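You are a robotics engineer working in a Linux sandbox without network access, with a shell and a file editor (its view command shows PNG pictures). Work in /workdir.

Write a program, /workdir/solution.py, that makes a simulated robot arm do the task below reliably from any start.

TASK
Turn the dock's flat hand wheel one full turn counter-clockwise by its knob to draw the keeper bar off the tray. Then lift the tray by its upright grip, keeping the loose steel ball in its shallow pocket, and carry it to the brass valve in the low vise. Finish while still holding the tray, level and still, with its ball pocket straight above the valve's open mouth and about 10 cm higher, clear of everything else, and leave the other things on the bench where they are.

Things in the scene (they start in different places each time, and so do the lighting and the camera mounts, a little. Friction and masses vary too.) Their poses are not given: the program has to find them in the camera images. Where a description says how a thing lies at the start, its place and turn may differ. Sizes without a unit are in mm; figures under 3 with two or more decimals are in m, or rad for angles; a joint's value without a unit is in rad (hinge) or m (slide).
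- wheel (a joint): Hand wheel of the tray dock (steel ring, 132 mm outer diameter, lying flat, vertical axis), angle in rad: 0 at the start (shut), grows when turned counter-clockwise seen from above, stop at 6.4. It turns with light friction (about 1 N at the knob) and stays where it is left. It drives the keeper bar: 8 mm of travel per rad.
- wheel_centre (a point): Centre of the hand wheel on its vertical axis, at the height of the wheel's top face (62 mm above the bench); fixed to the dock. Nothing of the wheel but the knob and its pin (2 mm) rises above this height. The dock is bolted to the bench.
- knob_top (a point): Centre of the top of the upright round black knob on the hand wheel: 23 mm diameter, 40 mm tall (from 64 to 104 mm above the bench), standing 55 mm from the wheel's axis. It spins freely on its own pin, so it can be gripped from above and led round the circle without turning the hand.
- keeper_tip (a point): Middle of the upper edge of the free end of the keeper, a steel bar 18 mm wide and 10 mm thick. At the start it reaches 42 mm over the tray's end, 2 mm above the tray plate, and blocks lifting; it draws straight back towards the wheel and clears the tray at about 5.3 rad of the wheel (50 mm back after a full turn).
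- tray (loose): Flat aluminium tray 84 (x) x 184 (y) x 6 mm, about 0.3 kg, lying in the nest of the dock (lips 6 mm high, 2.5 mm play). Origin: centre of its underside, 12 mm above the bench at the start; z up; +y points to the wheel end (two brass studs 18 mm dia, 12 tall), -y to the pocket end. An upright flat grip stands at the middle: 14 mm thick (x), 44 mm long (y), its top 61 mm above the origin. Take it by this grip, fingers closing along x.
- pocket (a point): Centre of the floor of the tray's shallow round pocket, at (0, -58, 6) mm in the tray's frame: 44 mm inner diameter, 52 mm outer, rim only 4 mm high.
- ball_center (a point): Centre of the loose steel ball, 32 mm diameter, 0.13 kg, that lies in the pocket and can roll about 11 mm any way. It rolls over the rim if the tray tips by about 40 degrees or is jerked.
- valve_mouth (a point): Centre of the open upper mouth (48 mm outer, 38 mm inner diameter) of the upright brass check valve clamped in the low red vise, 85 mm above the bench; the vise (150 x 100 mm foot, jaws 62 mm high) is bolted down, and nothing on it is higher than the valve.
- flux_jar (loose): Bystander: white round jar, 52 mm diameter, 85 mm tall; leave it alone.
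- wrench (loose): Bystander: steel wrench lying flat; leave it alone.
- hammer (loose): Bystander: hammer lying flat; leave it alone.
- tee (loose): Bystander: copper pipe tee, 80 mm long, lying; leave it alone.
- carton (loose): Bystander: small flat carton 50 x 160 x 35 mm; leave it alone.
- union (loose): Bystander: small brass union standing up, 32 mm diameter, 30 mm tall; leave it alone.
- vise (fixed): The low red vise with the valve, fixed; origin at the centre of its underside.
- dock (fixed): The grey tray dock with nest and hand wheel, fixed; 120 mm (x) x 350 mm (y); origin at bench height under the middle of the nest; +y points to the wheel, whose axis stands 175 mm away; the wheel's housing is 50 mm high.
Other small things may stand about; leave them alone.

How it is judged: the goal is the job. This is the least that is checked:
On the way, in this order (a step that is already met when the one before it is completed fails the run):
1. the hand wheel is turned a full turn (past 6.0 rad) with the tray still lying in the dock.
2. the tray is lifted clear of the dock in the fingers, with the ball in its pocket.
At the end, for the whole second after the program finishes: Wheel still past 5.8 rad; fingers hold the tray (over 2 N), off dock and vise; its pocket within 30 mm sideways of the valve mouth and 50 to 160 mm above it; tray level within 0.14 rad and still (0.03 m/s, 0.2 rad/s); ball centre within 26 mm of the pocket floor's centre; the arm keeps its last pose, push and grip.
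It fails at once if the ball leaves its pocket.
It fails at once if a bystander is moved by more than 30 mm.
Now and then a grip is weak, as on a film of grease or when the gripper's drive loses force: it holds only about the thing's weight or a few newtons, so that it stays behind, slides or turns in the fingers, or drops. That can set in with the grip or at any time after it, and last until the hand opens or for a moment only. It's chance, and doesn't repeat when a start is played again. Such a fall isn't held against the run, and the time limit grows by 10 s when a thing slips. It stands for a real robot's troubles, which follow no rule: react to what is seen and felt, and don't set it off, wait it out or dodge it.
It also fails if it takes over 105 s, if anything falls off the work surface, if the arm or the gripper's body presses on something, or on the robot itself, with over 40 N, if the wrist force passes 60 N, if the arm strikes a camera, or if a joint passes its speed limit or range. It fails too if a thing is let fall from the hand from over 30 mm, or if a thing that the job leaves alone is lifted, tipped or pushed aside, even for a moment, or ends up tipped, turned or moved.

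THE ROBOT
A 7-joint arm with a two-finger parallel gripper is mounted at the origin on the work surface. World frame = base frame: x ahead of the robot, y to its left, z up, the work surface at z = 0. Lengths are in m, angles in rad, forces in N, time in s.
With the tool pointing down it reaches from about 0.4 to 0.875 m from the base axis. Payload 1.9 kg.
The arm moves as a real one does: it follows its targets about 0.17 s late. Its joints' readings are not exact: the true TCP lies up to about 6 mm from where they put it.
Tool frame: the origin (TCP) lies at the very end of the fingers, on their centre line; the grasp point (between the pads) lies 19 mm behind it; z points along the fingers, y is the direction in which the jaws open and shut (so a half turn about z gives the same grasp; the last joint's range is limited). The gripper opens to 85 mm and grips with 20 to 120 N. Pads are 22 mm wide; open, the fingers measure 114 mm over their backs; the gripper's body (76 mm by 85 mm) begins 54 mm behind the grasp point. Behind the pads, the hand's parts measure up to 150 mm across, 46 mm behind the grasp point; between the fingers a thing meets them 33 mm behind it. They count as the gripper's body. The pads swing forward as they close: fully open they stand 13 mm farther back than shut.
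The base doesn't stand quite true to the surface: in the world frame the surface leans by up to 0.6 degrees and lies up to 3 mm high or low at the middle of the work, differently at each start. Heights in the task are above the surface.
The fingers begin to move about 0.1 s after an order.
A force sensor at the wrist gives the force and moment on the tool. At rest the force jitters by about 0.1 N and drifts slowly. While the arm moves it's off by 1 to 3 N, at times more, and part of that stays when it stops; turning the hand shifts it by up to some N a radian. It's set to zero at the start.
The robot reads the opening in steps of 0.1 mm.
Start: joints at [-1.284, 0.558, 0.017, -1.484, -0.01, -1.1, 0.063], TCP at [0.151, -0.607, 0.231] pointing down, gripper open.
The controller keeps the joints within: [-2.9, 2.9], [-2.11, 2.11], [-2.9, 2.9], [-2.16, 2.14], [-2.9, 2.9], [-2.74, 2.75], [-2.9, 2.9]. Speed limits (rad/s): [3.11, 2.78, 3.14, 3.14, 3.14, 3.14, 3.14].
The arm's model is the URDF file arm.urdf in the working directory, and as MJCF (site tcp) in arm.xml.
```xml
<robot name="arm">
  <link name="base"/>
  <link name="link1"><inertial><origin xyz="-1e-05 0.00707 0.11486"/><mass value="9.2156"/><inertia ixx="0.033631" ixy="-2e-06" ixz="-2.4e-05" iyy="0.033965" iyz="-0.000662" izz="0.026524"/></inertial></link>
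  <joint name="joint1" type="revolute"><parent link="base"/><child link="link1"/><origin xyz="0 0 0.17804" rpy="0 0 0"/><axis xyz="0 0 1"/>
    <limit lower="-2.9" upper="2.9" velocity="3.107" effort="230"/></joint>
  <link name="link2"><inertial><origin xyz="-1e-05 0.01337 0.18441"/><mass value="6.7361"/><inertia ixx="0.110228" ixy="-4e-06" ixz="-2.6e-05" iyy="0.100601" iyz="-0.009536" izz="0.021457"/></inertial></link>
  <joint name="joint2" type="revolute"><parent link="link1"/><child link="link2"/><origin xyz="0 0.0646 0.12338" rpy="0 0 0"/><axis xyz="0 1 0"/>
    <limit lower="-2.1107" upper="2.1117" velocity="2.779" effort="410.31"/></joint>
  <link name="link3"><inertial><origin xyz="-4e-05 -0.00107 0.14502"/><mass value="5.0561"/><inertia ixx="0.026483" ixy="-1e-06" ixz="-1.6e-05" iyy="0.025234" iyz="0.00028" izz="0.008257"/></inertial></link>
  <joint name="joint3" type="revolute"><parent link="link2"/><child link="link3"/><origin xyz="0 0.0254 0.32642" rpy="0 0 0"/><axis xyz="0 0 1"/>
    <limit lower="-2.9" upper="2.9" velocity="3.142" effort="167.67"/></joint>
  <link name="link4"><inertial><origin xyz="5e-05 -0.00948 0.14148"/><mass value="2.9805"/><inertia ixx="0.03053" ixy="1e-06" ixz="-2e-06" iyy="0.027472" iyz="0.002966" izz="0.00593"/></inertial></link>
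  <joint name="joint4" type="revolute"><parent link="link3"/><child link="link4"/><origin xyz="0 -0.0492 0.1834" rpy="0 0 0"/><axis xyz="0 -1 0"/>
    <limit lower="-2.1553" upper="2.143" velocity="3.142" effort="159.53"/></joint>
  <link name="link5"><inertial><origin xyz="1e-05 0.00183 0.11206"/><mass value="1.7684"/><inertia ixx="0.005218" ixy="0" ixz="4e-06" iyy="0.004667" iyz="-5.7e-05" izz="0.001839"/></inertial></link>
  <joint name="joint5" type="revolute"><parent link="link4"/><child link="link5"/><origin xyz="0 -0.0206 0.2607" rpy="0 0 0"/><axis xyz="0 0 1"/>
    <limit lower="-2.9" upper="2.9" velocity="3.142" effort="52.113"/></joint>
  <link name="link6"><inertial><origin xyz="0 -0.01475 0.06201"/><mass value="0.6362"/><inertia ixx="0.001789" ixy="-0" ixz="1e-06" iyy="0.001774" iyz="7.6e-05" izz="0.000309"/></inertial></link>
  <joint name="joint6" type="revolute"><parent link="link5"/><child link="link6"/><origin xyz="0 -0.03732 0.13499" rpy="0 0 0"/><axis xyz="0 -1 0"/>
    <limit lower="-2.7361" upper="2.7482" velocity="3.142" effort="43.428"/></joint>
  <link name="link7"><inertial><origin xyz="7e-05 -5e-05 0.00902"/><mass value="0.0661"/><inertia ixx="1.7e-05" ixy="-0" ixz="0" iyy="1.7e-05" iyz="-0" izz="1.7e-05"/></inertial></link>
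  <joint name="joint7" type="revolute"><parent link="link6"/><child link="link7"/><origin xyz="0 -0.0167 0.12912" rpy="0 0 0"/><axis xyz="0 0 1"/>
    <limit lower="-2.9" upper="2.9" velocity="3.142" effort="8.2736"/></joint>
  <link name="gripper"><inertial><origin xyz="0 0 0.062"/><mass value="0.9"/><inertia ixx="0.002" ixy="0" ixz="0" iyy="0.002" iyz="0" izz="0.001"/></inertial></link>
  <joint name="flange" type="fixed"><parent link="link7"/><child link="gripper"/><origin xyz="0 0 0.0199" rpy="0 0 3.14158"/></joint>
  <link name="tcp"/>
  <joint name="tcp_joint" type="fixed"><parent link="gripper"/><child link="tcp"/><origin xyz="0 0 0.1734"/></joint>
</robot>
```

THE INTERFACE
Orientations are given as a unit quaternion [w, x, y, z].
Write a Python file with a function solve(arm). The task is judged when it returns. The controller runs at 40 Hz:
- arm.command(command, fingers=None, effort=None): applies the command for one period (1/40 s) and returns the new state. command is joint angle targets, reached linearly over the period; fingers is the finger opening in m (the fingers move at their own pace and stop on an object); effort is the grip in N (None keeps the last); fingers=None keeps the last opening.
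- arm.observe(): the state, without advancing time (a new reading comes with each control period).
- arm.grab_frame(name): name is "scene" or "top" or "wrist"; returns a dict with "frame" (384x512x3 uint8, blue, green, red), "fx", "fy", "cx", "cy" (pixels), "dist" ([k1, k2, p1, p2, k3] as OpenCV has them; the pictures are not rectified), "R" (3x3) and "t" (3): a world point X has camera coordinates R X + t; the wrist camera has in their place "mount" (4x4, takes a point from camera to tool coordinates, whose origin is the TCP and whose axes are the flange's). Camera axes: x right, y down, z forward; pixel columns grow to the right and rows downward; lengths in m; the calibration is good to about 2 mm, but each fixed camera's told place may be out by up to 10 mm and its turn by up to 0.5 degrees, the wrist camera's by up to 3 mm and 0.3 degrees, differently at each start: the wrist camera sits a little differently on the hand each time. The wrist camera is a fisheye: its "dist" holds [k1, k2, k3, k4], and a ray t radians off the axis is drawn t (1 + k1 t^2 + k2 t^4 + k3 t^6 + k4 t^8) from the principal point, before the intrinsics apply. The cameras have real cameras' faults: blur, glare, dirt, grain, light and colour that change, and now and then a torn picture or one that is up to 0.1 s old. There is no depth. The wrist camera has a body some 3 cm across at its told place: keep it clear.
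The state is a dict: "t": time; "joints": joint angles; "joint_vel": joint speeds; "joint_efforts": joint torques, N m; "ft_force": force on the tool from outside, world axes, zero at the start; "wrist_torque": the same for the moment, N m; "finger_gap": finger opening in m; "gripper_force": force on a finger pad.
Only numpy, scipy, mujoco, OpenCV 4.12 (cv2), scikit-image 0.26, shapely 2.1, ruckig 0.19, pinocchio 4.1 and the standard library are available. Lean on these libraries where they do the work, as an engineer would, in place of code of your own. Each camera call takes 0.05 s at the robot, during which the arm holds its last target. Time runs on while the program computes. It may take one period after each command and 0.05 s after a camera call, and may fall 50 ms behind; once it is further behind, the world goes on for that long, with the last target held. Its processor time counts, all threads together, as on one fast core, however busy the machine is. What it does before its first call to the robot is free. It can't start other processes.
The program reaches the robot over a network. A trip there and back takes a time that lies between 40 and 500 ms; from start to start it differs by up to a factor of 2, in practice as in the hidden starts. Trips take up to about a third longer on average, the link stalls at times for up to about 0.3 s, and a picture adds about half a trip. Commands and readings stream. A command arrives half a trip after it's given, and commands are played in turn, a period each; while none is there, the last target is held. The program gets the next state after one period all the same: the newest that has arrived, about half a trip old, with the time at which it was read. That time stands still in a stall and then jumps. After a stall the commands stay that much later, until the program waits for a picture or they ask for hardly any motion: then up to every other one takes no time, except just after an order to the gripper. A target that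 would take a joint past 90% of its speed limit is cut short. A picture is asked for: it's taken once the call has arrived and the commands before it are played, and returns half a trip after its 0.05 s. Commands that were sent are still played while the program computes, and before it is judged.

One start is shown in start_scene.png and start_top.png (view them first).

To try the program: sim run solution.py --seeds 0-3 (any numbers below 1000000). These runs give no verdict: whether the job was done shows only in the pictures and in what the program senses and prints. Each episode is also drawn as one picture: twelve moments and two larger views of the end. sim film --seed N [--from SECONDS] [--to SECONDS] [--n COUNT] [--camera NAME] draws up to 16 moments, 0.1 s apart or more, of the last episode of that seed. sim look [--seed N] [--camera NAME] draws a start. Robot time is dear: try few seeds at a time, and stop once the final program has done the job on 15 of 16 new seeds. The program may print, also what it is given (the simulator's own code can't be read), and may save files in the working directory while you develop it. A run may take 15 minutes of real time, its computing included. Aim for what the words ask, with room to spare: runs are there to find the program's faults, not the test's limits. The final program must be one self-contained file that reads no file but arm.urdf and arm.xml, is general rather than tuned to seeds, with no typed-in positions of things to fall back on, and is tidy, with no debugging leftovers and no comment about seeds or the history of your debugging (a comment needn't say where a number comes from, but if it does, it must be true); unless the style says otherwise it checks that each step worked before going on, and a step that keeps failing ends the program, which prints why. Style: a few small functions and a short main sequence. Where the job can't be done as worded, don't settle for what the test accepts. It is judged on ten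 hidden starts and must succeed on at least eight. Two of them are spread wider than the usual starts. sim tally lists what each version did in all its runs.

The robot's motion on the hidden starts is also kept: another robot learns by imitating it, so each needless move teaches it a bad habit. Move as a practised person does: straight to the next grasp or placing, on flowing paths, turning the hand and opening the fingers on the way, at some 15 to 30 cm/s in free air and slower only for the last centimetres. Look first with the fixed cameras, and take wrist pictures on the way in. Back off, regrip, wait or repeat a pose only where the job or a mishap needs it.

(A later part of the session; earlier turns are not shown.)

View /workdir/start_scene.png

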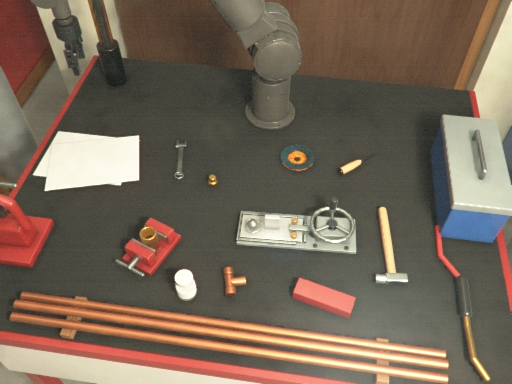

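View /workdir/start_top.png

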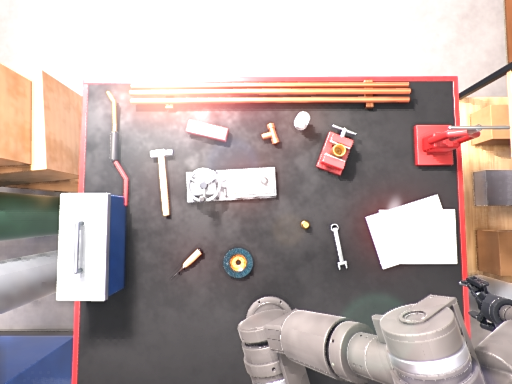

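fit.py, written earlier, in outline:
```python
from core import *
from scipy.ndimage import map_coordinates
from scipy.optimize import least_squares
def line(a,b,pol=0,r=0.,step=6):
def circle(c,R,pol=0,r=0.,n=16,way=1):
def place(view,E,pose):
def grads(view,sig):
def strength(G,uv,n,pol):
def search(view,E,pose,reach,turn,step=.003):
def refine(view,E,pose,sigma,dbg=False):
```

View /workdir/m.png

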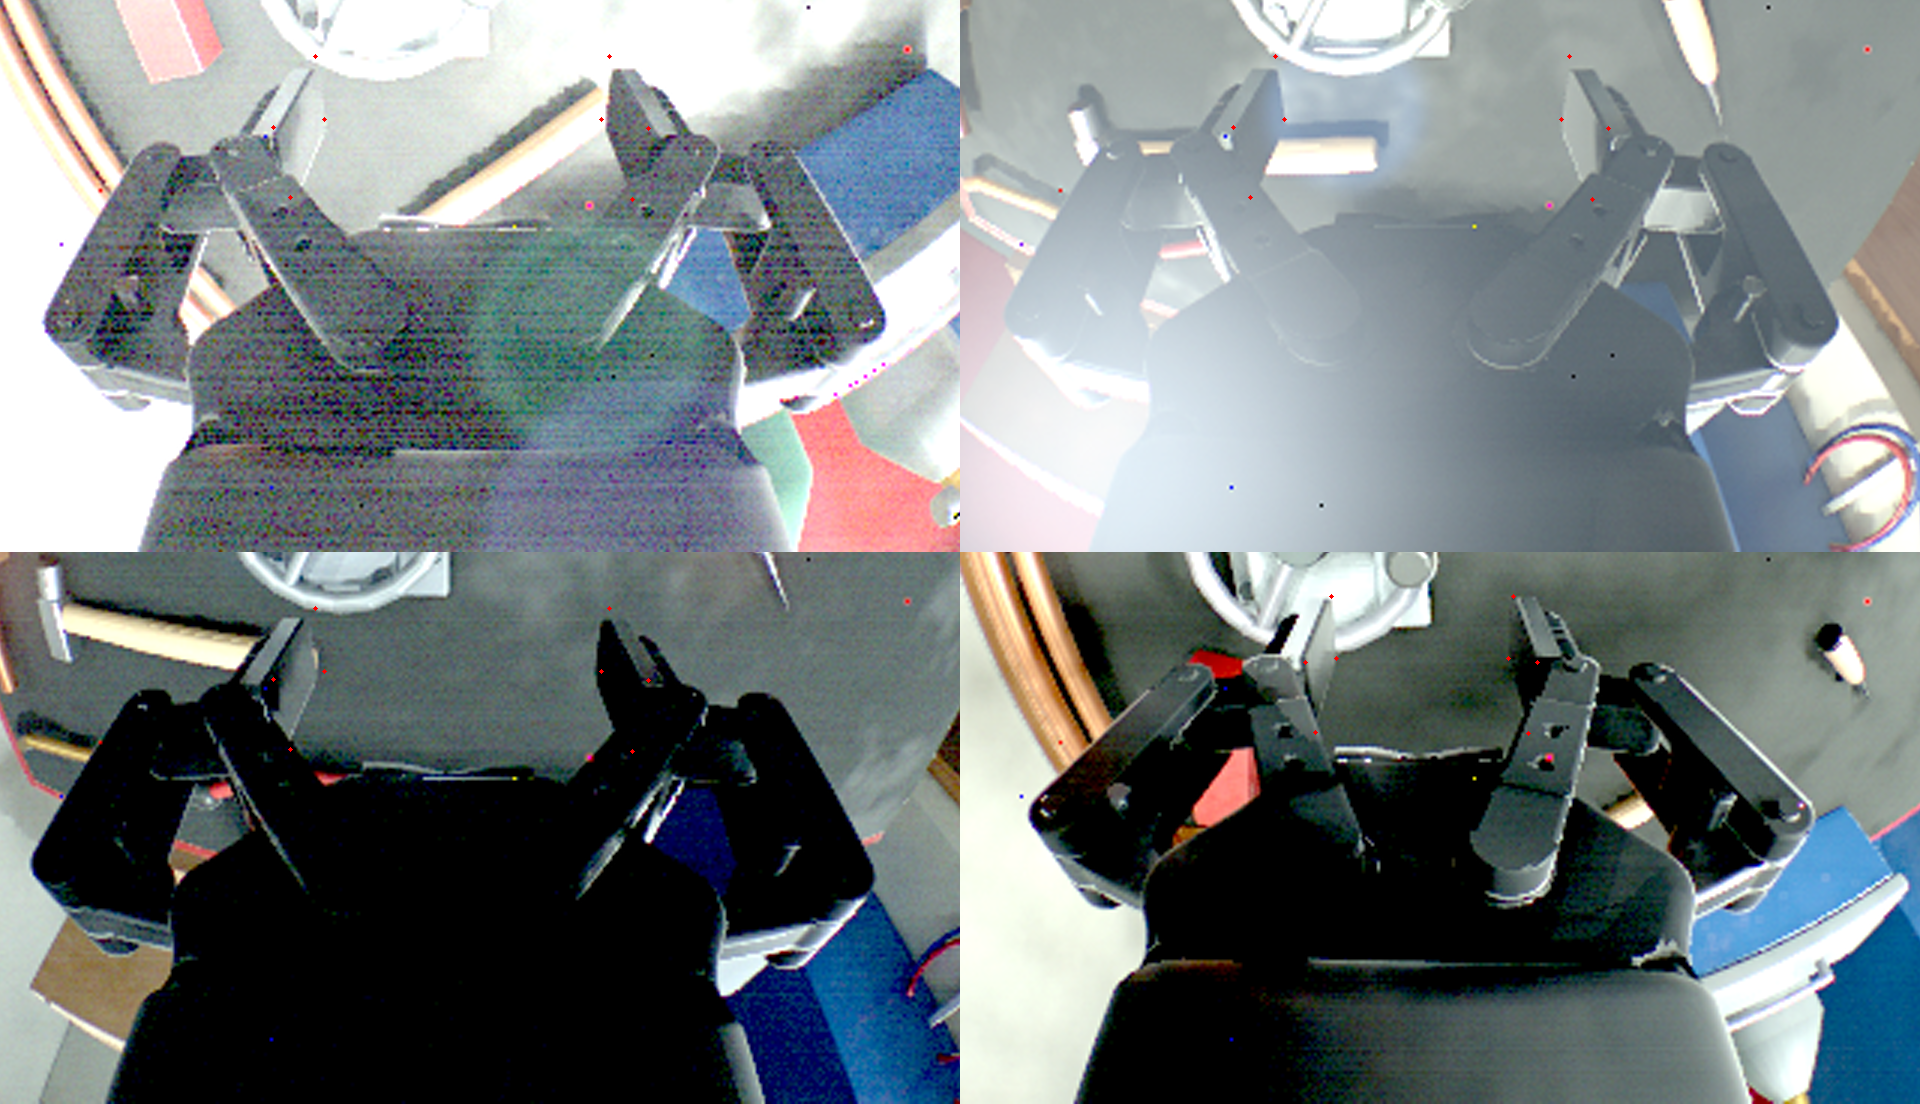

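```bash
cd /workdir; cat > t4.py <<'E'
from fit import *
import pickle,glob,time
np.set_printoptions(suppress=True,precision=2,linewidth=200)
def mid(v,q):
    p,R=fk(q); z,y=np.meshgrid(np.arange(-.085,-.004,.0005),np.arange(-160,161)*.0005,indexing='ij')
    g=cv2.remap(np.sqrt(v.img.astype('f4').mean(2)+10),v.project(np.stack([0*y+.013,y,z],-1)@R.T+p).astype('f4'),None,cv2.INTER_LINEAR)
    g=cv2.GaussianBlur(g,(0,0),1.2); gz,gy=np.gradient(g); e=(gy+1j*gz)**2; e/=abs(e)+.02
    sh=np.arange(-24,25); sc=np.array([np.real(e*np.roll(e[:,::-1],k,1)).mean() for k in sh])
    return sh[sc.argmax()]*.25, sc.max(), np.median(sc)
for f in sorted(glob.glob('data/p1*'))+['data/p2_4.pkl']:
    d=pickle.load(open(f,'rb'));print(f,[np.round(mid(View(*w),w[1]),3).round(3).tolist() for w in d['wrist']])
def ring(r0,r1,step,n):
    r=np.hypot(*np.meshgrid(*[np.arange(-n,n+1)*step]*2)); k=np.clip(np.minimum(r-r0,r1-r)/step+.5,0,1); return (k/k.sum()).astype('f4')
def valve(v):
    b,g,r=cv2.split(v.ortho(XS,YS,.085).astype('f4')); 
    ye=np.clip((g-b)/(r+30)/.3,0,1); red=np.clip(((r-g)-1.5*abs(g-b))/(r+30)/.25,0,1)
    S=cv2.filter2D(ye,-1,ring(.012,.025,.005,6)-.5*ring(.032,.045,.005,6)*0)*cv2.filter2D(red,-1,ring(.028,.06,.005,13))
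    i,j=np.unravel_index(S.argmax(),S.shape);s1=S[i,j];S2=S.copy();S2[max(0,i-12):i+12,max(0,j-12):j+12]=0
    xs,ys=XS[i]+np.arange(-55,56)*.001,YS[j]+np.arange(-55,56)*.001
    im=v.ortho(xs,ys,.085);b,g,r=cv2.split(im.astype('f4'))
    K=ring(.019,.024,.001,35)-.5*ring(.011,.017,.001,35)-.5*ring(.026,.032,.001,35)
    M=cv2.matchTemplate(g-.7*b,K,cv2.TM_CCOEFF_NORMED);a,c=np.unravel_index(M.argmax(),M.shape)
    im=cv2.resize(im,None,fx=2,fy=2);cv2.circle(im,(2*(c+35),2*(a+35)),43,(255,0,0),1)
    return np.array([xs[a+35]*1e3,ys[c+35]*1e3,s1,S2.max(),M.max()]),im
d=pickle.load(open('data/p0_0.pkl','rb'));ims=[]
for n,o in(('top',10),('scene',1)):
    row=[]
    for s in range(8):
        c=dict(d[n]);c['frame']=cv2.imread(f'pics/look_{o+s}.png');t=time.time();r,im=valve(View(c));print(n,s,r,round(time.time()-t,2));row.append(im)
    ims.append(np.hstack(row))
cv2.imwrite('m.png',np.vstack(ims))
for f in sorted(glob.glob('data/p1*'))+['data/p2_4.pkl']:
    d=pickle.load(open(f,'rb'));print([valve(View(d[n]))[0] for n in('top','scene')])
# wheel angle
def wheel(a):
    E=[circle((-55,0,103),10.5),line((-55,0,66),(-55,0,100),0,11.5),line((-55,0,100),(-55,0,66),0,11.5)]
    for k in range(3):
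        u=-np.array([np.cos(k*2*np.pi/3),np.sin(k*2*np.pi/3),0]);p,q=u*19+[0,0,57],u*50+[0,0,57]
        E+=[line(p,q,1,3.5,3),line(q,p,1,3.5,3)]
    return np.vstack(E)
W=wheel(0)
for f in sorted(glob.glob('data/p1*'))+['data/p2_4.pkl']:
    d=pickle.load(open(f,'rb'));o,a=d['guess']
    for i in((1,2) if 'p1' in f else (0,1,2,3)):
        v=View(*d['wrist'][i]);p=search(v,DOCK,np.r_[o,a,0,0],.024,.06)[1];x,ql=refine(v,DOCK,p,[.02,.02,.005,.05,.005,.005])
        G=grads(v,.8);c=x[:3]+rot_z(x[3])@[0,.175,0];A=np.arange(-1,1,.02)
        sc=np.array([np.tanh(strength(G,*place(v,W,np.r_[c,x[3]+t,0,0])[1:],W[:,7])/.25).mean() for t in A])
        print(f,i,x[:3]*1e3,round(ql,2),A[sc.argmax()].round(2),sc.max().round(2),sc[abs(A-A[sc.argmax()])>.2].max().round(2))
E
python t4.py
```

View /workdir/m.png

```text
data/p1_185530.pkl [[1.0, 0.072, 0.015], [0.75, 0.059, 0.012], [1.0, 0.071, 0.013], [1.0, 0.068, 0.016], [1.0, 0.059, 0.019]]
data/p1_195515.pkl [[0.25, 0.035, 0.016], [0.25, 0.047, 0.01], [0.25, 0.054, 0.007], [0.25, 0.034, 0.015], [0.25, 0.028, 0.015]]
data/p1_230490.pkl [[-4.25, 0.092, 0.049], [-1.75, 0.053, 0.021], [-2.0, 0.055, 0.017], [-2.0, 0.088, 0.052], [-2.0, 0.094, 0.045]]
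data/p2_4.pkl [[0.25, 0.079, 0.028], [0.0, 0.074, 0.018], [0.0, 0.067, 0.017], [0.25, 0.082, 0.033], [0.0, 0.125, 0.056], [0.0, 0.124, 0.032], [0.0, 0.132, 0.035]]
top 0 [ 481.   -330.      0.73    0.41    0.36] 0.07
top 1 [ 598.   -243.      0.4     0.28    0.23] 0.03
top 2 [ 443.   -155.      0.79    0.46    0.36] 0.03
top 3 [ 501.   -307.      0.78    0.45    0.4 ] 0.03
top 4 [ 467.   -326.      0.77    0.47    0.3 ] 0.03
top 5 [ 574.   -307.      0.56    0.23    0.26] 0.03
top 6 [ 600.   -252.      0.69    0.42    0.19] 0.03
top 7 [ 621.   -302.      0.84    0.42    0.33] 0.03
scene 0 [ 483.   -324.      0.57    0.25    0.31] 0.03
scene 1 [ 619.   -253.      0.45    0.16    0.44] 0.03
scene 2 [ 447.   -141.      0.56    0.32    0.24] 0.02
scene 3 [ 493.   -263.      0.73    0.33    0.25] 0.03
scene 4 [ 515.   -318.      0.42    0.25    0.38] 0.03
scene 5 [ 559.   -302.      0.65    0.25    0.34] 0.02
scene 6 [ 627.   -256.      0.41    0.26    0.41] 0.03
scene 7 [ 644.   -256.      0.4     0.23    0.29] 0.03
[array([ 494.  , -344.  ,    0.71,    0.43,    0.39]), array([ 474.  , -344.  ,    0.55,    0.27,    0.29])]
[array([ 461.  , -176.  ,    0.78,    0.51,    0.38]), array([ 459.  , -164.  ,    0.57,    0.35,    0.26])]
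[array([ 598.  , -243.  ,    0.4 ,    0.28,    0.23]), array([ 619.  , -253.  ,    0.45,    0.16,    0.44])]
[array([ 483.  , -325.  ,    0.79,    0.5 ,    0.35]), array([ 478.  , -334.  ,    0.47,    0.26,    0.47])]
Traceback (most recent call last):
  File "/workdir/t4.py", line 47, in <module>
    sc=np.array([np.tanh(strength(G,*place(v,W,np.r_[c,x[3]+t,0,0])[1:],W[:,7])/.25).mean() for t in A])
                         ~~~~~~~~^^^^^^^^^^^^^^^^^^^^^^^^^^^^^^^^^^^^^^^^^^^^^^
  File "/workdir/fit.py", line 18, in strength
    g=-(cv2.remap(G,uv.astype('f4'),None,cv2.INTER_LINEAR)*n).sum(-1)
        ~~~~~~~~~^^^^^^^^^^^^^^^^^^^^^^^^^^^^^^^^^^^^^^^^^
cv2.error: OpenCV(4.12.0) /io/opencv/modules/imgproc/src/imgwarp.cpp:1821: error: (-215:Assertion failed) ((map1.type() == CV_32FC2 || map1.type() == CV_16SC2) && map2.empty()) || (map1.type() == CV_32FC1 && map2.type() == CV_32FC1) in function 'remap'
```

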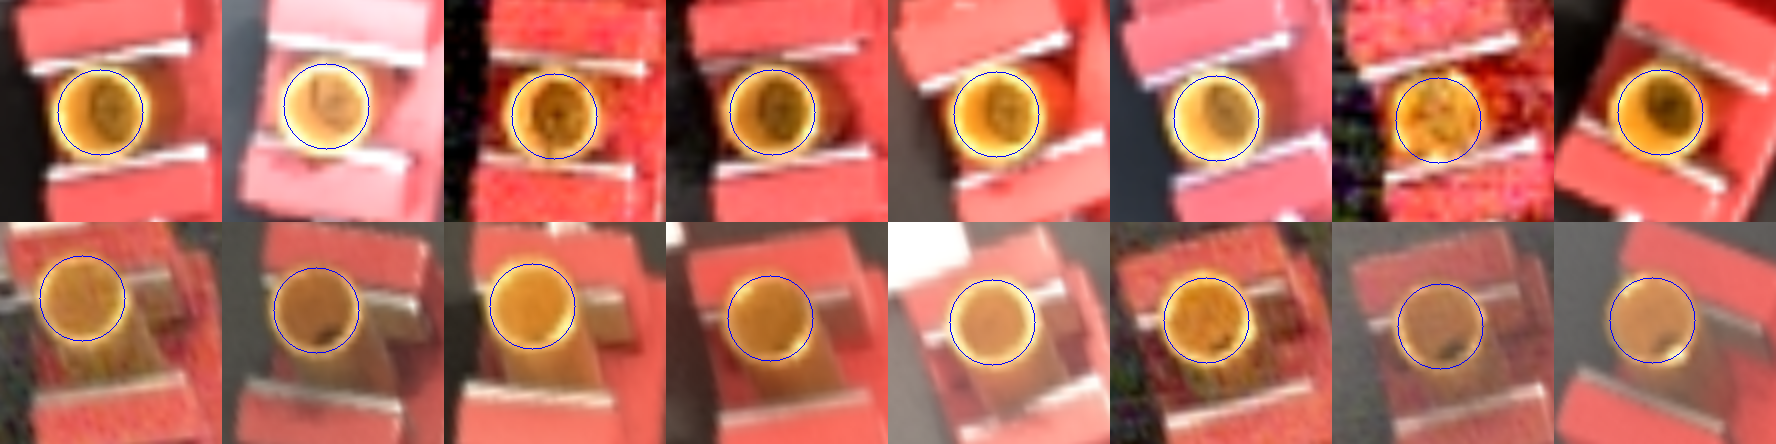

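```bash
cd /workdir; cat > solution.py <<'E'
"""Wind the dock's keeper back, lift the tray and hold its ball pocket over the valve.

A pose is a vector (x, y, z, roll, pitch, yaw) in the world frame; lengths are in m.
"""
import cv2
import mujoco
import numpy as np
import ruckig
from scipy.interpolate import BPoly
from scipy.ndimage import maximum_filter
from scipy.optimize import least_squares
from scipy.spatial.transform import Rotation

DT = 1 / 40
TRIES = 4
UP = np.array([0.0, 0.0, 1.0])

# Places in the dock's and the tray's frames.
WHEEL_AXIS = np.array([0.0, 0.175, 0.0])
KNOB_CIRCLE = 0.055
NEST = np.array([0.0, 0.0, 0.012])
POCKET = np.array([0.0, -0.058, 0.006])
TRAY_GRASP = np.array([0.0, -0.012, 0.026])  # TCP, shifted towards the ball to balance it
HAND_ON_PART = Rotation.from_euler("xz", [np.pi, -np.pi / 2])  # camera on the pocket side

# Heights above the bench.
LOOK_HEIGHT = 0.15
KNOB_GRASP_HEIGHT = 0.079
VALVE_HEIGHT = 0.085
POCKET_HEIGHT = VALVE_HEIGHT + 0.10

FULL_TURN = 2 * np.pi + 0.03  # the arm stops a little short of its target
TURNED_ENOUGH = 6.15
OPEN = 0.055
KNOB_GAP = 0.0226  # a light pinch: the pads slide on the knob before the stiff arm can strain it
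PINCH_STIFFNESS = 19e3  # N/m, sideways on one pad
TRAY_EFFORT = 60

# Limits of speed, acceleration and jerk along a path.
FREE = (0.30, 0.6, 2.5)
NEAR = (0.20, 0.4, 1.5)
CRANK = (0.09, 0.25, 1.0)

MODEL = mujoco.MjModel.from_xml_path("arm.xml")
DATA = mujoco.MjData(MODEL)


class Failure(Exception):
    """A step of the job could not be done."""


# ---------------------------------------------------------------- geometry and motion

def turn_of(pose):
    return Rotation.from_euler("xyz", pose[3:])


def to_world(pose, point):
    return pose[:3] + turn_of(pose).apply(point)


def forward(q):
    """Position and rotation of the TCP."""
    DATA.qpos[:] = q
    mujoco.mj_kinematics(MODEL, DATA)
    return DATA.site_xpos[0].copy(), Rotation.from_matrix(DATA.site_xmat[0].reshape(3, 3))


def inverse(q, position, rotation, elbow):
    """Joint angles near q for a TCP pose, with the third joint fixed at `elbow`."""
    q, jacobian = q.copy(), np.zeros((6, 7))
    q[2] = elbow
    for _ in range(40):
        p, r = forward(q)
        error = np.r_[position - p, (rotation * r.inv()).as_rotvec()]
        if abs(error).max() < 2e-5:
            break
        mujoco.mj_comPos(MODEL, DATA)
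        mujoco.mj_jacSite(MODEL, DATA, jacobian[:3], jacobian[3:], 0)
        jacobian[:, 2] = 0
        step = np.linalg.lstsq(jacobian, error, rcond=None)[0]
        q += step / max(1, abs(step).max() / 0.3)
    return q


def curve(*controls):
    """Points along the Bezier curve with these control points."""
    return BPoly(np.array(controls)[:, None], [0, 1])(np.linspace(0, 1, 200))


class Hand:
    """Streams smooth TCP motions to the arm and keeps the newest state."""

    def __init__(self, arm):
        self.arm, self.state = arm, arm.observe()
        self.q = np.array(self.state["joints"])
        self.position, self.rotation = forward(self.q)

    def follow(self, path, limits, rotation=None, elbow=None, alarm=None):
        """Run along the path, turning on the way. Brakes and returns False on alarm(state)."""
        along = np.r_[0, np.cumsum(np.linalg.norm(np.diff(path, axis=0), axis=1))]
        start, elbows = self.rotation, (self.q[2], self.q[2] if elbow is None else elbow)
        swing = np.zeros(3) if rotation is None else (rotation * start.inv()).as_rotvec()
        length = max(along[-1], 0.3 * np.linalg.norm(swing), 1e-4)
        timer, now, out = ruckig.Ruckig(1, DT), ruckig.InputParameter(1), ruckig.OutputParameter(1)
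        now.max_velocity, now.max_acceleration, now.max_jerk = ([limit] for limit in limits)
        now.target_position = [length]
        calm, result = True, ruckig.Result.Working
        while result == ruckig.Result.Working:
            result = timer.update(now, out)
            out.pass_to_input(now)
            share = min(out.new_position[0] / length, 1)
            self.position = np.array([np.interp(share * along[-1], along, axis) for axis in path.T])
            self.rotation = Rotation.from_rotvec(share * swing) * start
            self.q = inverse(self.q, self.position, self.rotation, np.interp(share, (0, 1), elbows))
            self.state = self.arm.command(self.q)
            if calm and alarm and alarm(self.state):
                calm, now.control_interface = False, ruckig.ControlInterface.Velocity
        return calm

    def move(self, *controls, limits=NEAR, **options):
        return self.follow(curve(self.position, *controls), limits, **options)

    def hold(self, seconds, until=None):
        """Keep the pose for a time, or until the state meets a condition (then return True)."""
        for _ in range(round(seconds / DT)):
            self.state = self.arm.command(self.q)
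            if until and until(self.state):
                return True
        return False

    def fingers(self, gap, effort=None):
        self.state = self.arm.command(self.q, fingers=gap, effort=effort)

    def look(self, settle=0.35):
        """A wrist picture, taken once the arm has caught up with its target."""
        self.hold(settle)
        picture = self.arm.grab_frame("wrist")
        self.state = self.arm.observe()
        return View(picture, forward(self.state["joints"]))


def lasting(condition, periods):
    """An alarm that rings once the condition has held for some periods in a row."""
    count = 0

    def alarm(state):
        nonlocal count
        count = count + 1 if condition(state) else 0
        return count >= periods
    return alarm


# ---------------------------------------------------------------- edge models
# One row per sample: point, direction, tube radius, and 1 where the part is brighter than
# what lies beside the edge or 0 where either may be. The arguments are in mm.

def line(a, b, bright=1, tube=0.0, spacing=6):
    a, b = np.array(a, float), np.array(b, float)
    length = np.linalg.norm(b - a)
    shares = np.linspace(0, 1, int(length / spacing) + 1)
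    return np.array([[*(a + (b - a) * s) / 1e3, *(b - a) / length, tube / 1e3, bright] for s in shares])


def circle(centre, radius, bright=0, tube=0.0, count=16, way=1):
    angles = np.arange(count) * 2 * np.pi / count
    return np.array([[*np.add(centre, (radius * c, radius * s, 0)) / 1e3, -way * s, way * c, 0, tube / 1e3, bright]
                     for c, s in zip(np.cos(angles), np.sin(angles))])


def rod(a, b, bright, tube, spacing):
    return np.vstack([line(a, b, bright, tube, spacing), line(b, a, bright, tube, spacing)])


DOCK_EDGES = np.vstack([
    line((60, -96, 11), (60, 130, 11)), line((-60, 135, 11), (-60, -96, 11)),
    line((-60, 246, 11), (-60, 220, 11)), line((-35, 250, 11), (-60, 250, 11)),
    line((-48, -103, 18), (48, -103, 18)),
    circle((0, 175, 57), 60.5, 1, 4.5, 48), circle((0, 175, 57), 60.5, 1, 4.5, 48, way=-1),
    circle((0, 175, 62), 15)])
WHEEL_EDGES = np.vstack(  # knob and spokes about the wheel's axis, at angle 0
    [circle((-55, 0, 103), 10.5), rod((-55, 0, 68), (-55, 0, 98), 0, 11.5, 6)]
    + [rod((19 * np.cos(a), 19 * np.sin(a), 57), (49 * np.cos(a), 49 * np.sin(a), 57), 1, 3.5, 3)
       for a in np.radians([-60, 60, 180])])
POCKET_END_EDGES = np.vstack([
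    line((42, -90, 6), (42, -5, 6), spacing=3), line((-42, -5, 6), (-42, -90, 6), spacing=3),
    line((-40, -92, 6), (40, -92, 6), spacing=3), circle((0, -58, 10), 26, count=20)])
TRAY_EDGES = np.vstack([
    POCKET_END_EDGES, line((42, 0, 6), (42, 90, 6), spacing=3), line((-42, 90, 6), (-42, 0, 6), spacing=3),
    line((40, 92, 6), (-40, 92, 6), spacing=3)])


def wheel_edges(angle):
    """The knob and spokes in the dock's frame."""
    spin, edges = Rotation.from_euler("z", angle), WHEEL_EDGES.copy()
    edges[:, :3] = spin.apply(edges[:, :3]) + WHEEL_AXIS
    edges[:, 3:6] = spin.apply(edges[:, 3:6])
    return edges


# ---------------------------------------------------------------- vision

class View:
    """A picture with its camera's geometry; `tcp` is the hand's pose for a wrist picture."""

    def __init__(self, picture, tcp=None):
        self.image, self.lens, self.tcp = picture["frame"], np.array(picture["dist"]), tcp
        self.focal = np.array([picture["fx"], picture["fy"]])
        self.centre = np.array([picture["cx"], picture["cy"]])
        if tcp is None:
            self.axes = np.array(picture["R"]).T
            self.eye = -self.axes @ picture["t"]
        else:
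            mount = np.array(picture["mount"])
            self.axes, self.eye = tcp[1].as_matrix() @ mount[:3, :3], tcp[0] + tcp[1].apply(mount[:3, 3])
        self.grey = np.sqrt(self.image.mean(2, dtype="f4") + 10)
        self.slopes = {blur: np.dstack(np.gradient(cv2.GaussianBlur(self.grey, (0, 0), blur))[::-1])
                       for blur in (0.8, 1.3)}

    def project(self, points):
        rays = ((points - self.eye) @ self.axes).reshape(-1, 3)
        if self.tcp is None:
            flat = cv2.projectPoints(rays, np.zeros(3), np.zeros(3), np.eye(3), self.lens)[0]
        else:
            flat = cv2.fisheye.distortPoints((rays[:, :2] / rays[:, 2:])[None], np.eye(3), self.lens)
        return flat.reshape(*points.shape[:-1], 2) * self.focal + self.centre

    def sample(self, layer, points):
        return cv2.remap(layer, self.project(points).astype("f4"), None, cv2.INTER_LINEAR)

    def plan(self, xs, ys, z):
        """The picture's colours on a level grid."""
        return self.sample(self.image, grid(xs, ys, [z])[:, :, 0]).astype("f4")

    def outline(self, edges, pose):
        """World points, pixels and outward pixel normals of a model's edges."""
        points = to_world(pose, edges[:, :3])
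        outward = np.cross(turn_of(pose).apply(edges[:, 3:6]), self.eye - points)
        outward /= np.linalg.norm(outward, axis=1, keepdims=True)
        points += edges[:, 6:7] * outward
        pixels = self.project(points)
        normals = self.project(points + 1e-4 * outward) - pixels
        return points, pixels, normals / np.linalg.norm(normals, axis=1, keepdims=True)

    def contrast(self, edges, pixels, normals, blur):
        """How strongly each edge shows, for rows of trial pixels."""
        slope = cv2.remap(self.slopes[blur], pixels.astype("f4"), None, cv2.INTER_LINEAR)
        drop = -(slope * normals).sum(-1)
        return np.where(edges[:, 7] > 0, drop, 0.7 * abs(drop))


def grid(*axes):
    return np.stack(np.meshgrid(*axes, indexing="ij"), -1)


def span(reach, step):
    return np.arange(-round(reach / step), round(reach / step) + 1) * step


def peak(scores):
    return np.unravel_index(scores.argmax(), scores.shape)


def search(view, edges, pose, shifts=(0, 0, 0), turns=(0, 0, 0)):
    """Score and pose of the best match among shifts (in the part's frame) and turns of a pose."""
    shifts = turn_of(pose).apply(np.reshape(shifts, (-1, 3)))
    found = []
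    for turn in np.reshape(turns, (-1, 3)):
        points, _, normals = view.outline(edges, pose + np.r_[0, 0, 0, turn])
        contrast = view.contrast(edges, view.project(points + shifts[:, None]), normals, 1.3)
        scores = np.tanh(contrast / 0.25).mean(1)
        found.append((scores.max(), pose + np.r_[shifts[scores.argmax()], turn]))
    return max(found, key=lambda match: match[0])


def refine(view, edges, pose, doubt):
    """Fit a nearly right pose to the picture's edges; also returns the share of edges seen."""
    change = np.zeros(7)  # in units of doubt; the last is the bloom of bright parts, in pixels
    for reach in (2.5, 1.5, 1.5):
        _, pixels, normals = view.outline(edges, pose + change[:6] * doubt)
        offsets = span(reach, 0.125)
        contrast = view.contrast(edges, pixels + offsets[:, None, None] * normals, normals, 0.8)
        best = offsets[contrast.argmax(0)]
        weight = np.tanh(contrast.max(0).clip(0) / 0.3) * (abs(best) < reach)
        seen = pixels + best[:, None] * normals

        def misfit(x):
            gaps = ((view.outline(edges, pose + x[:6] * doubt)[1] - seen) * normals).sum(1)
            return weight * (gaps + 0.4 * x[6] * edges[:, 7]) / 0.4
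        change = least_squares(lambda x: np.r_[np.arcsinh(1.5 * misfit(x)) / 1.5, x], change,
                               xtol=1e-2, ftol=1e-3, max_nfev=8).x
    return pose + change[:6] * doubt, np.mean((weight > 0.4) & (abs(misfit(change)) < 2))


def spot_dock(view):
    """Score and pose of the dock in a fixed camera: a pale plate with dark bench on every side."""
    xs, ys = np.arange(0.25, 0.95, 0.008), np.arange(-0.55, 0.65, 0.008)
    pale = np.sqrt(view.plan(xs, ys, 0.008).min(2))
    cells, found = grid(span(0.21, 0.008), span(0.21, 0.008)), []
    for yaw in np.radians(np.arange(-90, 90, 4)):
        x, y = cells @ (np.cos(yaw), np.sin(yaw)), cells @ (-np.sin(yaw), np.cos(yaw))
        steps = []
        for beyond, beside in [(s * x - 0.06, abs(y) < 0.175) for s in (1, -1)] + \
                              [(s * y - 0.175, abs(x) < 0.06) for s in (1, -1)]:
            inner, outer = (beside & (abs(beyond - middle) < 0.008) for middle in (-0.008, 0.008))
            steps.append(cv2.filter2D(pale, -1, inner / inner.sum() - outer / outer.sum()))
        scores = np.min(steps, 0) + np.mean(steps, 0)
        found.append((scores.max(), *peak(scores), yaw))
    _, i, j, yaw = max(found)
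    plates = [np.array([xs[i], ys[j], 0, 0, 0, yaw + flip]) for flip in (0, np.pi)]
    shifts, turns = grid(span(0.012, 0.003), span(0.012, 0.003), [0]), grid([0], [0], span(0.06, 0.02))
    return max((search(view, DOCK_EDGES, np.r_[to_world(plate, (0, -0.075, 0)), plate[3:]], shifts, turns)
                for plate in plates), key=lambda match: match[0])


def band(inner, outer, step, reach):
    """An averaging kernel shaped as a ring."""
    radius = np.linalg.norm(grid(span(reach, step), span(reach, step)), axis=2)
    kernel = np.clip(np.minimum(radius - inner, outer - radius) / step + 0.5, 0, 1)
    return (kernel / kernel.sum()).astype("f4")


def spot_valve(views):
    """The valve's mouth as each fixed camera sees it (a brass ring amid red), and a score."""
    xs, ys = np.arange(0.25, 0.95, 0.005), np.arange(-0.65, 0.65, 0.005)
    maps = []
    for view in views:
        blue, green, red = cv2.split(view.plan(xs, ys, VALVE_HEIGHT))
        brass = np.clip((green - blue) / (red + 30) / 0.3, 0, 1)
        paint = np.clip((red - green - 1.5 * abs(green - blue)) / (red + 30) / 0.25, 0, 1)
        maps.append(cv2.filter2D(brass, -1, band(0.012, 0.025, 0.005, 0.03))
                    * cv2.filter2D(paint, -1, band(0.028, 0.06, 0.005, 0.065)))
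    both = np.sqrt(np.prod([maximum_filter(scores, 7).clip(0) for scores in maps], axis=0))
    nearby = np.linalg.norm(grid(range(len(xs)), range(len(ys))) - peak(both), axis=2) < 10
    rim = band(0.019, 0.024, 0.001, 0.035) - (band(0.011, 0.017, 0.001, 0.035) + band(0.026, 0.032, 0.001, 0.035)) / 2
    mouths = []
    for view, scores in zip(views, maps):
        i, j = peak(scores * nearby)
        blue, green, _ = cv2.split(view.plan(xs[i] + span(0.055, 0.001), ys[j] + span(0.055, 0.001), VALVE_HEIGHT))
        offset = span(0.02, 0.001)[list(peak(cv2.matchTemplate(green - 0.7 * blue, rim, cv2.TM_CCOEFF_NORMED)))]
        mouths.append(np.r_[(xs[i], ys[j]) + offset, 0])
    return mouths, both.max()


def survey(arm):
    """The dock's rough pose and the way from it to the valve, in which camera errors largely cancel."""
    for _ in range(TRIES):
        views = [View(arm.grab_frame(name)) for name in ("top", "scene")]
        scores, docks = zip(*map(spot_dock, views))
        mouths, valve_score = spot_valve(views)
        ways = [mouth - dock[:3] for mouth, dock in zip(mouths, docks)]
        apart = (turn_of(docks[0]).inv() * turn_of(docks[1])).as_rotvec()
        if (min(scores) > 0.3 and valve_score > 0.15 and abs(apart[2]) < 0.1
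                and np.linalg.norm(ways[0] - ways[1]) < 0.025):
            return np.r_[(docks[0][:3] + docks[1][:3]) / 2, docks[0][3:] + apart / 2], np.mean(ways, axis=0)
    raise Failure("the fixed cameras do not agree on the dock and the valve")


def camera_skew(view):
    """How far along the jaws' axis the wrist camera misplaces things, from the fingers' symmetry."""
    cells = grid([0.013], span(0.08, 0.0005), np.arange(-0.085, -0.004, 0.0005))[0]
    front = cv2.GaussianBlur(view.sample(view.grey, view.tcp[0] + cells @ view.tcp[1].as_matrix().T), (0, 0), 1.2)
    across, along = np.gradient(front)
    edges = (across + 1j * along) ** 2
    edges *= (abs(cells[..., 1]) > 0.02) / (abs(edges) + 0.02)
    shifts = range(-16, 17)
    return 0.00025 * max(shifts, key=lambda k: np.real(edges * np.roll(edges[::-1], k, 0)).sum())


def read_dock(hand, dock, angle, reach, skew=None):
    """The dock's pose, the wheel's angle (each near a guess) and the camera's skew, from the wrist."""
    for _ in range(TRIES):
        view = hand.look()
        sideways = camera_skew(view) if skew is None else skew
        view.eye -= view.tcp[1].apply((0, sideways, 0))
        shifts = grid(span(reach, 0.003), span(reach, 0.003), [0])
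        _, pose = search(view, DOCK_EDGES, dock, shifts, grid([0], [0], span(2 * reach, 0.02)))
        doubt = np.array([0.02, 0.02, 0.005, 0.005, 0.005, 0.05])
        pose, _ = refine(view, DOCK_EDGES, pose, doubt)
        score, turned = max((search(view, wheel_edges(a), pose)[0], a) for a in angle + span(0.96, 0.02))
        pose, seen = refine(view, np.vstack([DOCK_EDGES, wheel_edges(turned)]), pose, doubt)
        print("dock", pose.round(4), round(seen, 2), "wheel", round(turned, 2), round(score, 2), "skew", sideways)
        if seen > 0.3 and score > 0.2:
            return pose * (1, 1, 1, 0, 0, 1), turned, sideways
    raise Failure("the wrist camera cannot make out the dock's wheel")


def read_held_tray(hand, skew):
    """The pose of the tray in the fingers, where it may have slid and swung about the jaws' axis."""
    for _ in range(TRIES):
        view = hand.look()
        view.eye -= view.tcp[1].apply((0, skew, 0))
        turn = view.tcp[1] * HAND_ON_PART.inv()
        edges = POCKET_END_EDGES - np.r_[TRAY_GRASP, np.zeros(5)]
        shifts = grid([0], span(0.012, 0.002), np.arange(-0.036, 0.007, 0.003))
        _, pose = search(view, edges, np.r_[view.tcp[0], turn.as_euler("xyz")], shifts, grid(span(0.48, 0.04), [0], [0]))
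        pose, seen = refine(view, edges, pose, np.array([0.003, 0.003, 0.004, 0.04, 0.005, 0.01]))
        print("held", turn.inv().apply(pose[:3] - view.tcp[0]).round(4), pose[3:].round(3), round(seen, 2))
        if seen > 0.3:
            return np.r_[to_world(pose, -TRAY_GRASP), pose[3:]]
    raise Failure("the wrist camera cannot make out the tray in the fingers")


# ---------------------------------------------------------------- the job

def knob_at(dock, angle, height=KNOB_GRASP_HEIGHT):
    return to_world(dock, WHEEL_AXIS + (-KNOB_CIRCLE * np.cos(angle), -KNOB_CIRCLE * np.sin(angle), height))


def choose_elbow(q, dock):
    """The least swivel of the elbow that keeps the joints off their limits at the dock."""
    places = [to_world(dock, NEST + TRAY_GRASP)] + [knob_at(dock, a) for a in np.linspace(0, 2 * np.pi, 9)]
    for elbow in q[2] - np.arange(0, 0.9, 0.1):
        joints = np.r_[np.arctan2(dock[1], dock[0]), q[1:6], np.pi / 2 - dock[5]]
        poses = [joints := inverse(joints, place, turn_of(dock) * HAND_ON_PART, elbow) for place in places]
        if (np.abs(poses) < MODEL.jnt_range[:, 1] - 0.08).all():
            return elbow
    raise Failure("the dock is out of the arm's reach")


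def go_to_wheel(hand, dock):
    """Swing round the base to a spot above the knob."""
    goal = knob_at(dock, 0, LOOK_HEIGHT)
    middle = (hand.position + goal) / 2
    bow = middle * (1, 1, 0) * max(0.46 / np.hypot(*middle[:2]) - 1, 0)
    hand.fingers(OPEN, 20)
    hand.move(middle + 2 * bow, goal, limits=FREE, rotation=turn_of(dock) * HAND_ON_PART,
              elbow=choose_elbow(hand.q, dock))


def crank(hand, dock, angle):
    """Pinch the knob and lead it to the full turn; returns the angle at which it was last felt."""
    knob = knob_at(dock, angle)
    hand.move(np.r_[knob[:2], hand.position[2]], knob, rotation=turn_of(dock) * HAND_ON_PART)
    hand.hold(0.1)
    free = hand.state["ft_force"]
    hand.fingers(KNOB_GAP, 20)
    if not hand.hold(2, lasting(lambda s: s["gripper_force"] > 1 and s["finger_gap"] < 0.0245, 3)):
        return angle
    jaws = hand.rotation.apply((0, 1, 0))
    offset = forward(hand.state["joints"])[0] - knob + (hand.state["ft_force"] - free) / PINCH_STIFFNESS
    print("offset", round(offset @ jaws * 1e3, 2), (hand.state["ft_force"] - free).round(1), hand.state["gripper_force"])
    angles = np.linspace(angle, FULL_TURN, 200)
    path = np.array([knob_at(dock, a) for a in angles]) + (offset @ jaws) * jaws
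    lost, felt = lasting(lambda s: s["gripper_force"] < 0.5, 4), 0

    def alarm(state):
        nonlocal felt
        if state["gripper_force"] >= 0.5:
            felt += np.linalg.norm(path[felt:felt + 40] - forward(state["joints"])[0], axis=1).argmin()
        return lost(state)
    return FULL_TURN if hand.follow(path, CRANK, alarm=alarm) else angles[felt]


def turn_wheel(hand, dock):
    """Turn the wheel a full turn, taking the knob again if it slips; returns dock pose and skew."""
    dock, angle, skew = read_dock(hand, dock, 0, 0.024)
    for _ in range(TRIES):
        reached = crank(hand, dock, angle)
        hand.hold(0.2)
        hand.fingers(OPEN)
        if reached < FULL_TURN:
            print(f"Lost the knob near {reached:.1f} rad.")
            hand.hold(0.2)
            above = knob_at(dock, reached, LOOK_HEIGHT)
            hand.move(np.r_[hand.position[:2], above[2]], above)
        _, angle, _ = read_dock(hand, dock, reached, 0.003, skew)
        if angle > TURNED_ENOUGH:
            print(f"The wheel stands at {angle:.2f} rad.")
            return dock, skew
    raise Failure("the wheel would not go round a full turn")


def grasp_tray(hand, tray):
    """Arc over to the tray's grip and close on it; True if the fingers feel it."""
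    grasp = to_world(tray, TRAY_GRASP)
    height = max(hand.position[2], grasp[2] + 0.09)
    hand.move(np.r_[hand.position[:2], height], np.r_[grasp[:2], height], grasp, rotation=turn_of(tray) * HAND_ON_PART)
    hand.hold(0.1)
    hand.fingers(0.0, TRAY_EFFORT)
    return hand.hold(2, lasting(lambda s: s["gripper_force"] > 1 and 0.011 < s["finger_gap"] < 0.0155, 4))


def empty(state):
    return state["finger_gap"] < 0.009


def solve(arm):
    try:
        hand = Hand(arm)
        dock, to_valve = survey(arm)
        go_to_wheel(hand, dock)
        dock, skew = turn_wheel(hand, dock)
        tray = np.r_[to_world(dock, NEST), dock[3:]]
        grasp_tray(hand, tray)
        goal = dock[:3] + to_valve + POCKET_HEIGHT * UP + turn_of(dock).apply(TRAY_GRASP - POCKET)
        top = np.r_[hand.position[:2], goal[2]]
        print("valve", dock[:3] + to_valve)
        print(hand.move(top, top, goal, alarm=empty))
        read_held_tray(hand, skew)
    except Failure as why:
        print(f"Stopped: {why}.")
E
cat > mkdev.sh <<'E'
cp solution.py dev.py; cat >> dev.py <<'F'

import pickle as _p, time as _t
_solve=solve
class _Rec:
    def __init__(s,arm): s.a=arm; s.f=None; s.n=0
    def w(s,*x):
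        _p.dump(x,s.f); s.n+=1
        if s.n%4==0 or x[0]=='pic': s.f.flush()
    def observe(s): return s.a.observe()
    def command(s,q,fingers=None,effort=None):
        st=s.a.command(q,fingers=fingers,effort=effort); s.w('cmd',np.array(q),fingers,effort,st); return st
    def grab_frame(s,n):
        f=s.a.grab_frame(n)
        if s.f is None:
            name='data/r_%d_%d.pkl'%(_t.time(),abs(f['t'][0])*1e6); s.f=open(name,'wb'); print(name)
        s.w('pic',n,f,s.a.observe()); return f
def solve(arm):
    r=_Rec(arm); _solve(r); r.f.flush()
F
E
cat > t5.py <<'E'
from solution import *
import pickle,glob,time
np.set_printoptions(suppress=True,precision=3,linewidth=200)
d=pickle.load(open('data/p0_0.pkl','rb'))
sets=[[dict(d[n],frame=cv2.imread(f'pics/look_{o+s}.png')) for n,o in(('top',10),('scene',1))] for s in range(8)]
D=[pickle.load(open(f,'rb')) for f in sorted(glob.glob('data/p1*'))+['data/p2_4.pkl']]
for cs in sets+[[d['top'],d['scene']] for d in D]:
    t=time.time();vs=[View(c) for c in cs];r=[spot_dock(v) for v in vs];m,s=spot_valve(vs)
    print([(round(a,2),b[[0,1,5]]) for a,b in r],round(s,2),[(x-y[1][:3])[:2] for x,y in zip(m,r)],round(time.time()-t,2))
class H:
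    def __init__(s,w): s.w=w
    def look(s): return View(s.w[0],forward(s.w[1]))
for d in D:
    o,a=d['guess']
    for i in((1,2) if len(d['wrist'])==5 else (0,1,2,3)):
        t=time.time();read_dock(H(d['wrist'][i]),np.r_[o,0,0,a],0,.024);print(round(time.time()-t,2))
for i in(5,6): t=time.time();read_held_tray(H(d['wrist'][i]),0);print(time.time()-t)
print(HAND_ON_PART.as_matrix())
q=np.array([-1.284, 0.558, 0.017, -1.484, -0.01, -1.1, 0.063])
for x,y,a in((.5,.1,-.3),(.43,-.1,.4),(.42,-.1,0),(.45,.25,-.8),(.7,.2,-.8),(.45,.2,.6)):
    try: print(x,y,a,choose_elbow(q,np.array([x,y,0,0,0,a])))
    except Failure as e: print(x,y,a,e)
E
python t5.py
```

```text
[(np.float64(0.91), array([ 0.495,  0.14 , -0.364])), (np.float64(0.87), array([ 0.502,  0.12 , -0.364]))] 0.64 [array([-0.014, -0.47 ]), array([-0.019, -0.444])] 1.75
[(np.float64(0.81), array([0.501, 0.157, 0.105])), (np.float64(0.91), array([0.511, 0.146, 0.105]))] 0.43 [array([ 0.097, -0.4  ]), array([ 0.108, -0.399])] 1.57
[(np.float64(0.84), array([0.522, 0.137, 0.195])), (np.float64(0.86), array([0.512, 0.143, 0.215]))] 0.67 [array([-0.079, -0.292]), array([-0.065, -0.284])] 1.4
[(np.float64(0.84), array([ 0.583, -0.094,  0.085])), (np.float64(0.79), array([ 0.565, -0.056,  0.105]))] 0.67 [array([-0.082, -0.213]), array([-0.072, -0.207])] 0.96
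[(np.float64(0.9), array([ 0.6  , -0.076, -0.175])), (np.float64(0.66), array([ 0.637, -0.079, -0.105]))] 0.4 [array([-0.133, -0.25 ]), array([-0.122, -0.239])] 0.97
[(np.float64(0.91), array([ 0.534,  0.094, -0.344])), (np.float64(0.94), array([ 0.526,  0.092, -0.404]))] 0.6 [array([ 0.04 , -0.401]), array([ 0.033, -0.394])] 1.07
[(np.float64(0.92), array([ 0.567, -0.052, -0.544])), (np.float64(0.8), array([ 0.591, -0.072, -0.484]))] 0.52 [array([ 0.033, -0.2  ]), array([ 0.036, -0.184])] 1.34
[(np.float64(0.86), array([ 0.465, -0.073, -0.204])), (np.float64(0.75), array([ 0.467, -0.038, -0.155]))] 0.48 [array([ 0.156, -0.229]), array([ 0.177, -0.218])] 1.31
[(np.float64(0.94), array([ 0.505,  0.115, -0.344])), (np.float64(0.91), array([ 0.476,  0.118, -0.354]))] 0.63 [array([-0.011, -0.459]), array([-0.002, -0.462])] 1.3
[(np.float64(0.85), array([0.527, 0.12 , 0.215])), (np.float64(0.88), array([0.52 , 0.127, 0.224]))] 0.66 [array([-0.066, -0.296]), array([-0.061, -0.291])] 1.32
[(np.float64(0.81), array([0.501, 0.157, 0.105])), (np.float64(0.9), array([0.511, 0.146, 0.105]))] 0.43 [array([ 0.097, -0.4  ]), array([ 0.108, -0.399])] 1.35
[(np.float64(0.93), array([ 0.609, -0.072, -0.145])), (np.float64(0.84), array([ 0.607, -0.072, -0.105]))] 0.61 [array([-0.126, -0.253]), array([-0.129, -0.262])] 1.3
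dock [ 0.505  0.116  0.004  0.012 -0.002 -0.332] 0.58 wheel 0.02 0.31 skew 0.00075
0.42
dock [ 0.505  0.116  0.004  0.01  -0.005 -0.33 ] 0.58 wheel 0.0 0.35 skew 0.001
0.38
dock [ 0.519  0.121  0.001  0.008 -0.001  0.201] 0.77 wheel -0.02 0.54 skew 0.00025
0.36
dock [ 0.519  0.121  0.002  0.005 -0.001  0.2  ] 0.67 wheel -0.04 0.49 skew 0.0
0.34
dock [ 0.51   0.149  0.002  0.006 -0.005  0.093] 0.78 wheel 0.0 0.76 skew -0.00175
0.37
dock [ 0.51   0.149  0.002 -0.002  0.002  0.09 ] 0.71 wheel 0.0 0.79 skew -0.002
0.4
dock [ 0.629 -0.069  0.003 -0.002 -0.011 -0.106] 0.77 wheel 0.0 0.84 skew 0.00025
0.37
dock [ 0.629 -0.069  0.003  0.    -0.008 -0.106] 0.6 wheel -0.02 0.63 skew 0.00025
0.38
dock [ 0.628 -0.069  0.004 -0.002 -0.004 -0.106] 0.63 wheel -0.1 0.74 skew 0.00025
0.39
dock [ 0.628 -0.069  0.004 -0.007 -0.008 -0.109] 0.62 wheel -0.08 0.68 skew 0.0
0.41
held [ 0.    -0.006 -0.002] [-0.011  0.001 -0.101] 0.83
0.25591278076171875
held [ 0.    -0.006 -0.004] [-0.017 -0.    -0.101] 0.87
0.24469542503356934
[[ 0. -1. -0.]
 [-1. -0. -0.]
 [ 0.  0. -1.]]
0.5 0.1 -0.3 0.017
0.43 -0.1 0.4 the dock is out of the arm's reach
0.42 -0.1 0 the dock is out of the arm's reach
0.45 0.25 -0.8 -0.383
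0.7 0.2 -0.8 the dock is out of the arm's reach
0.45 0.2 0.6 -0.28300000000000003
```

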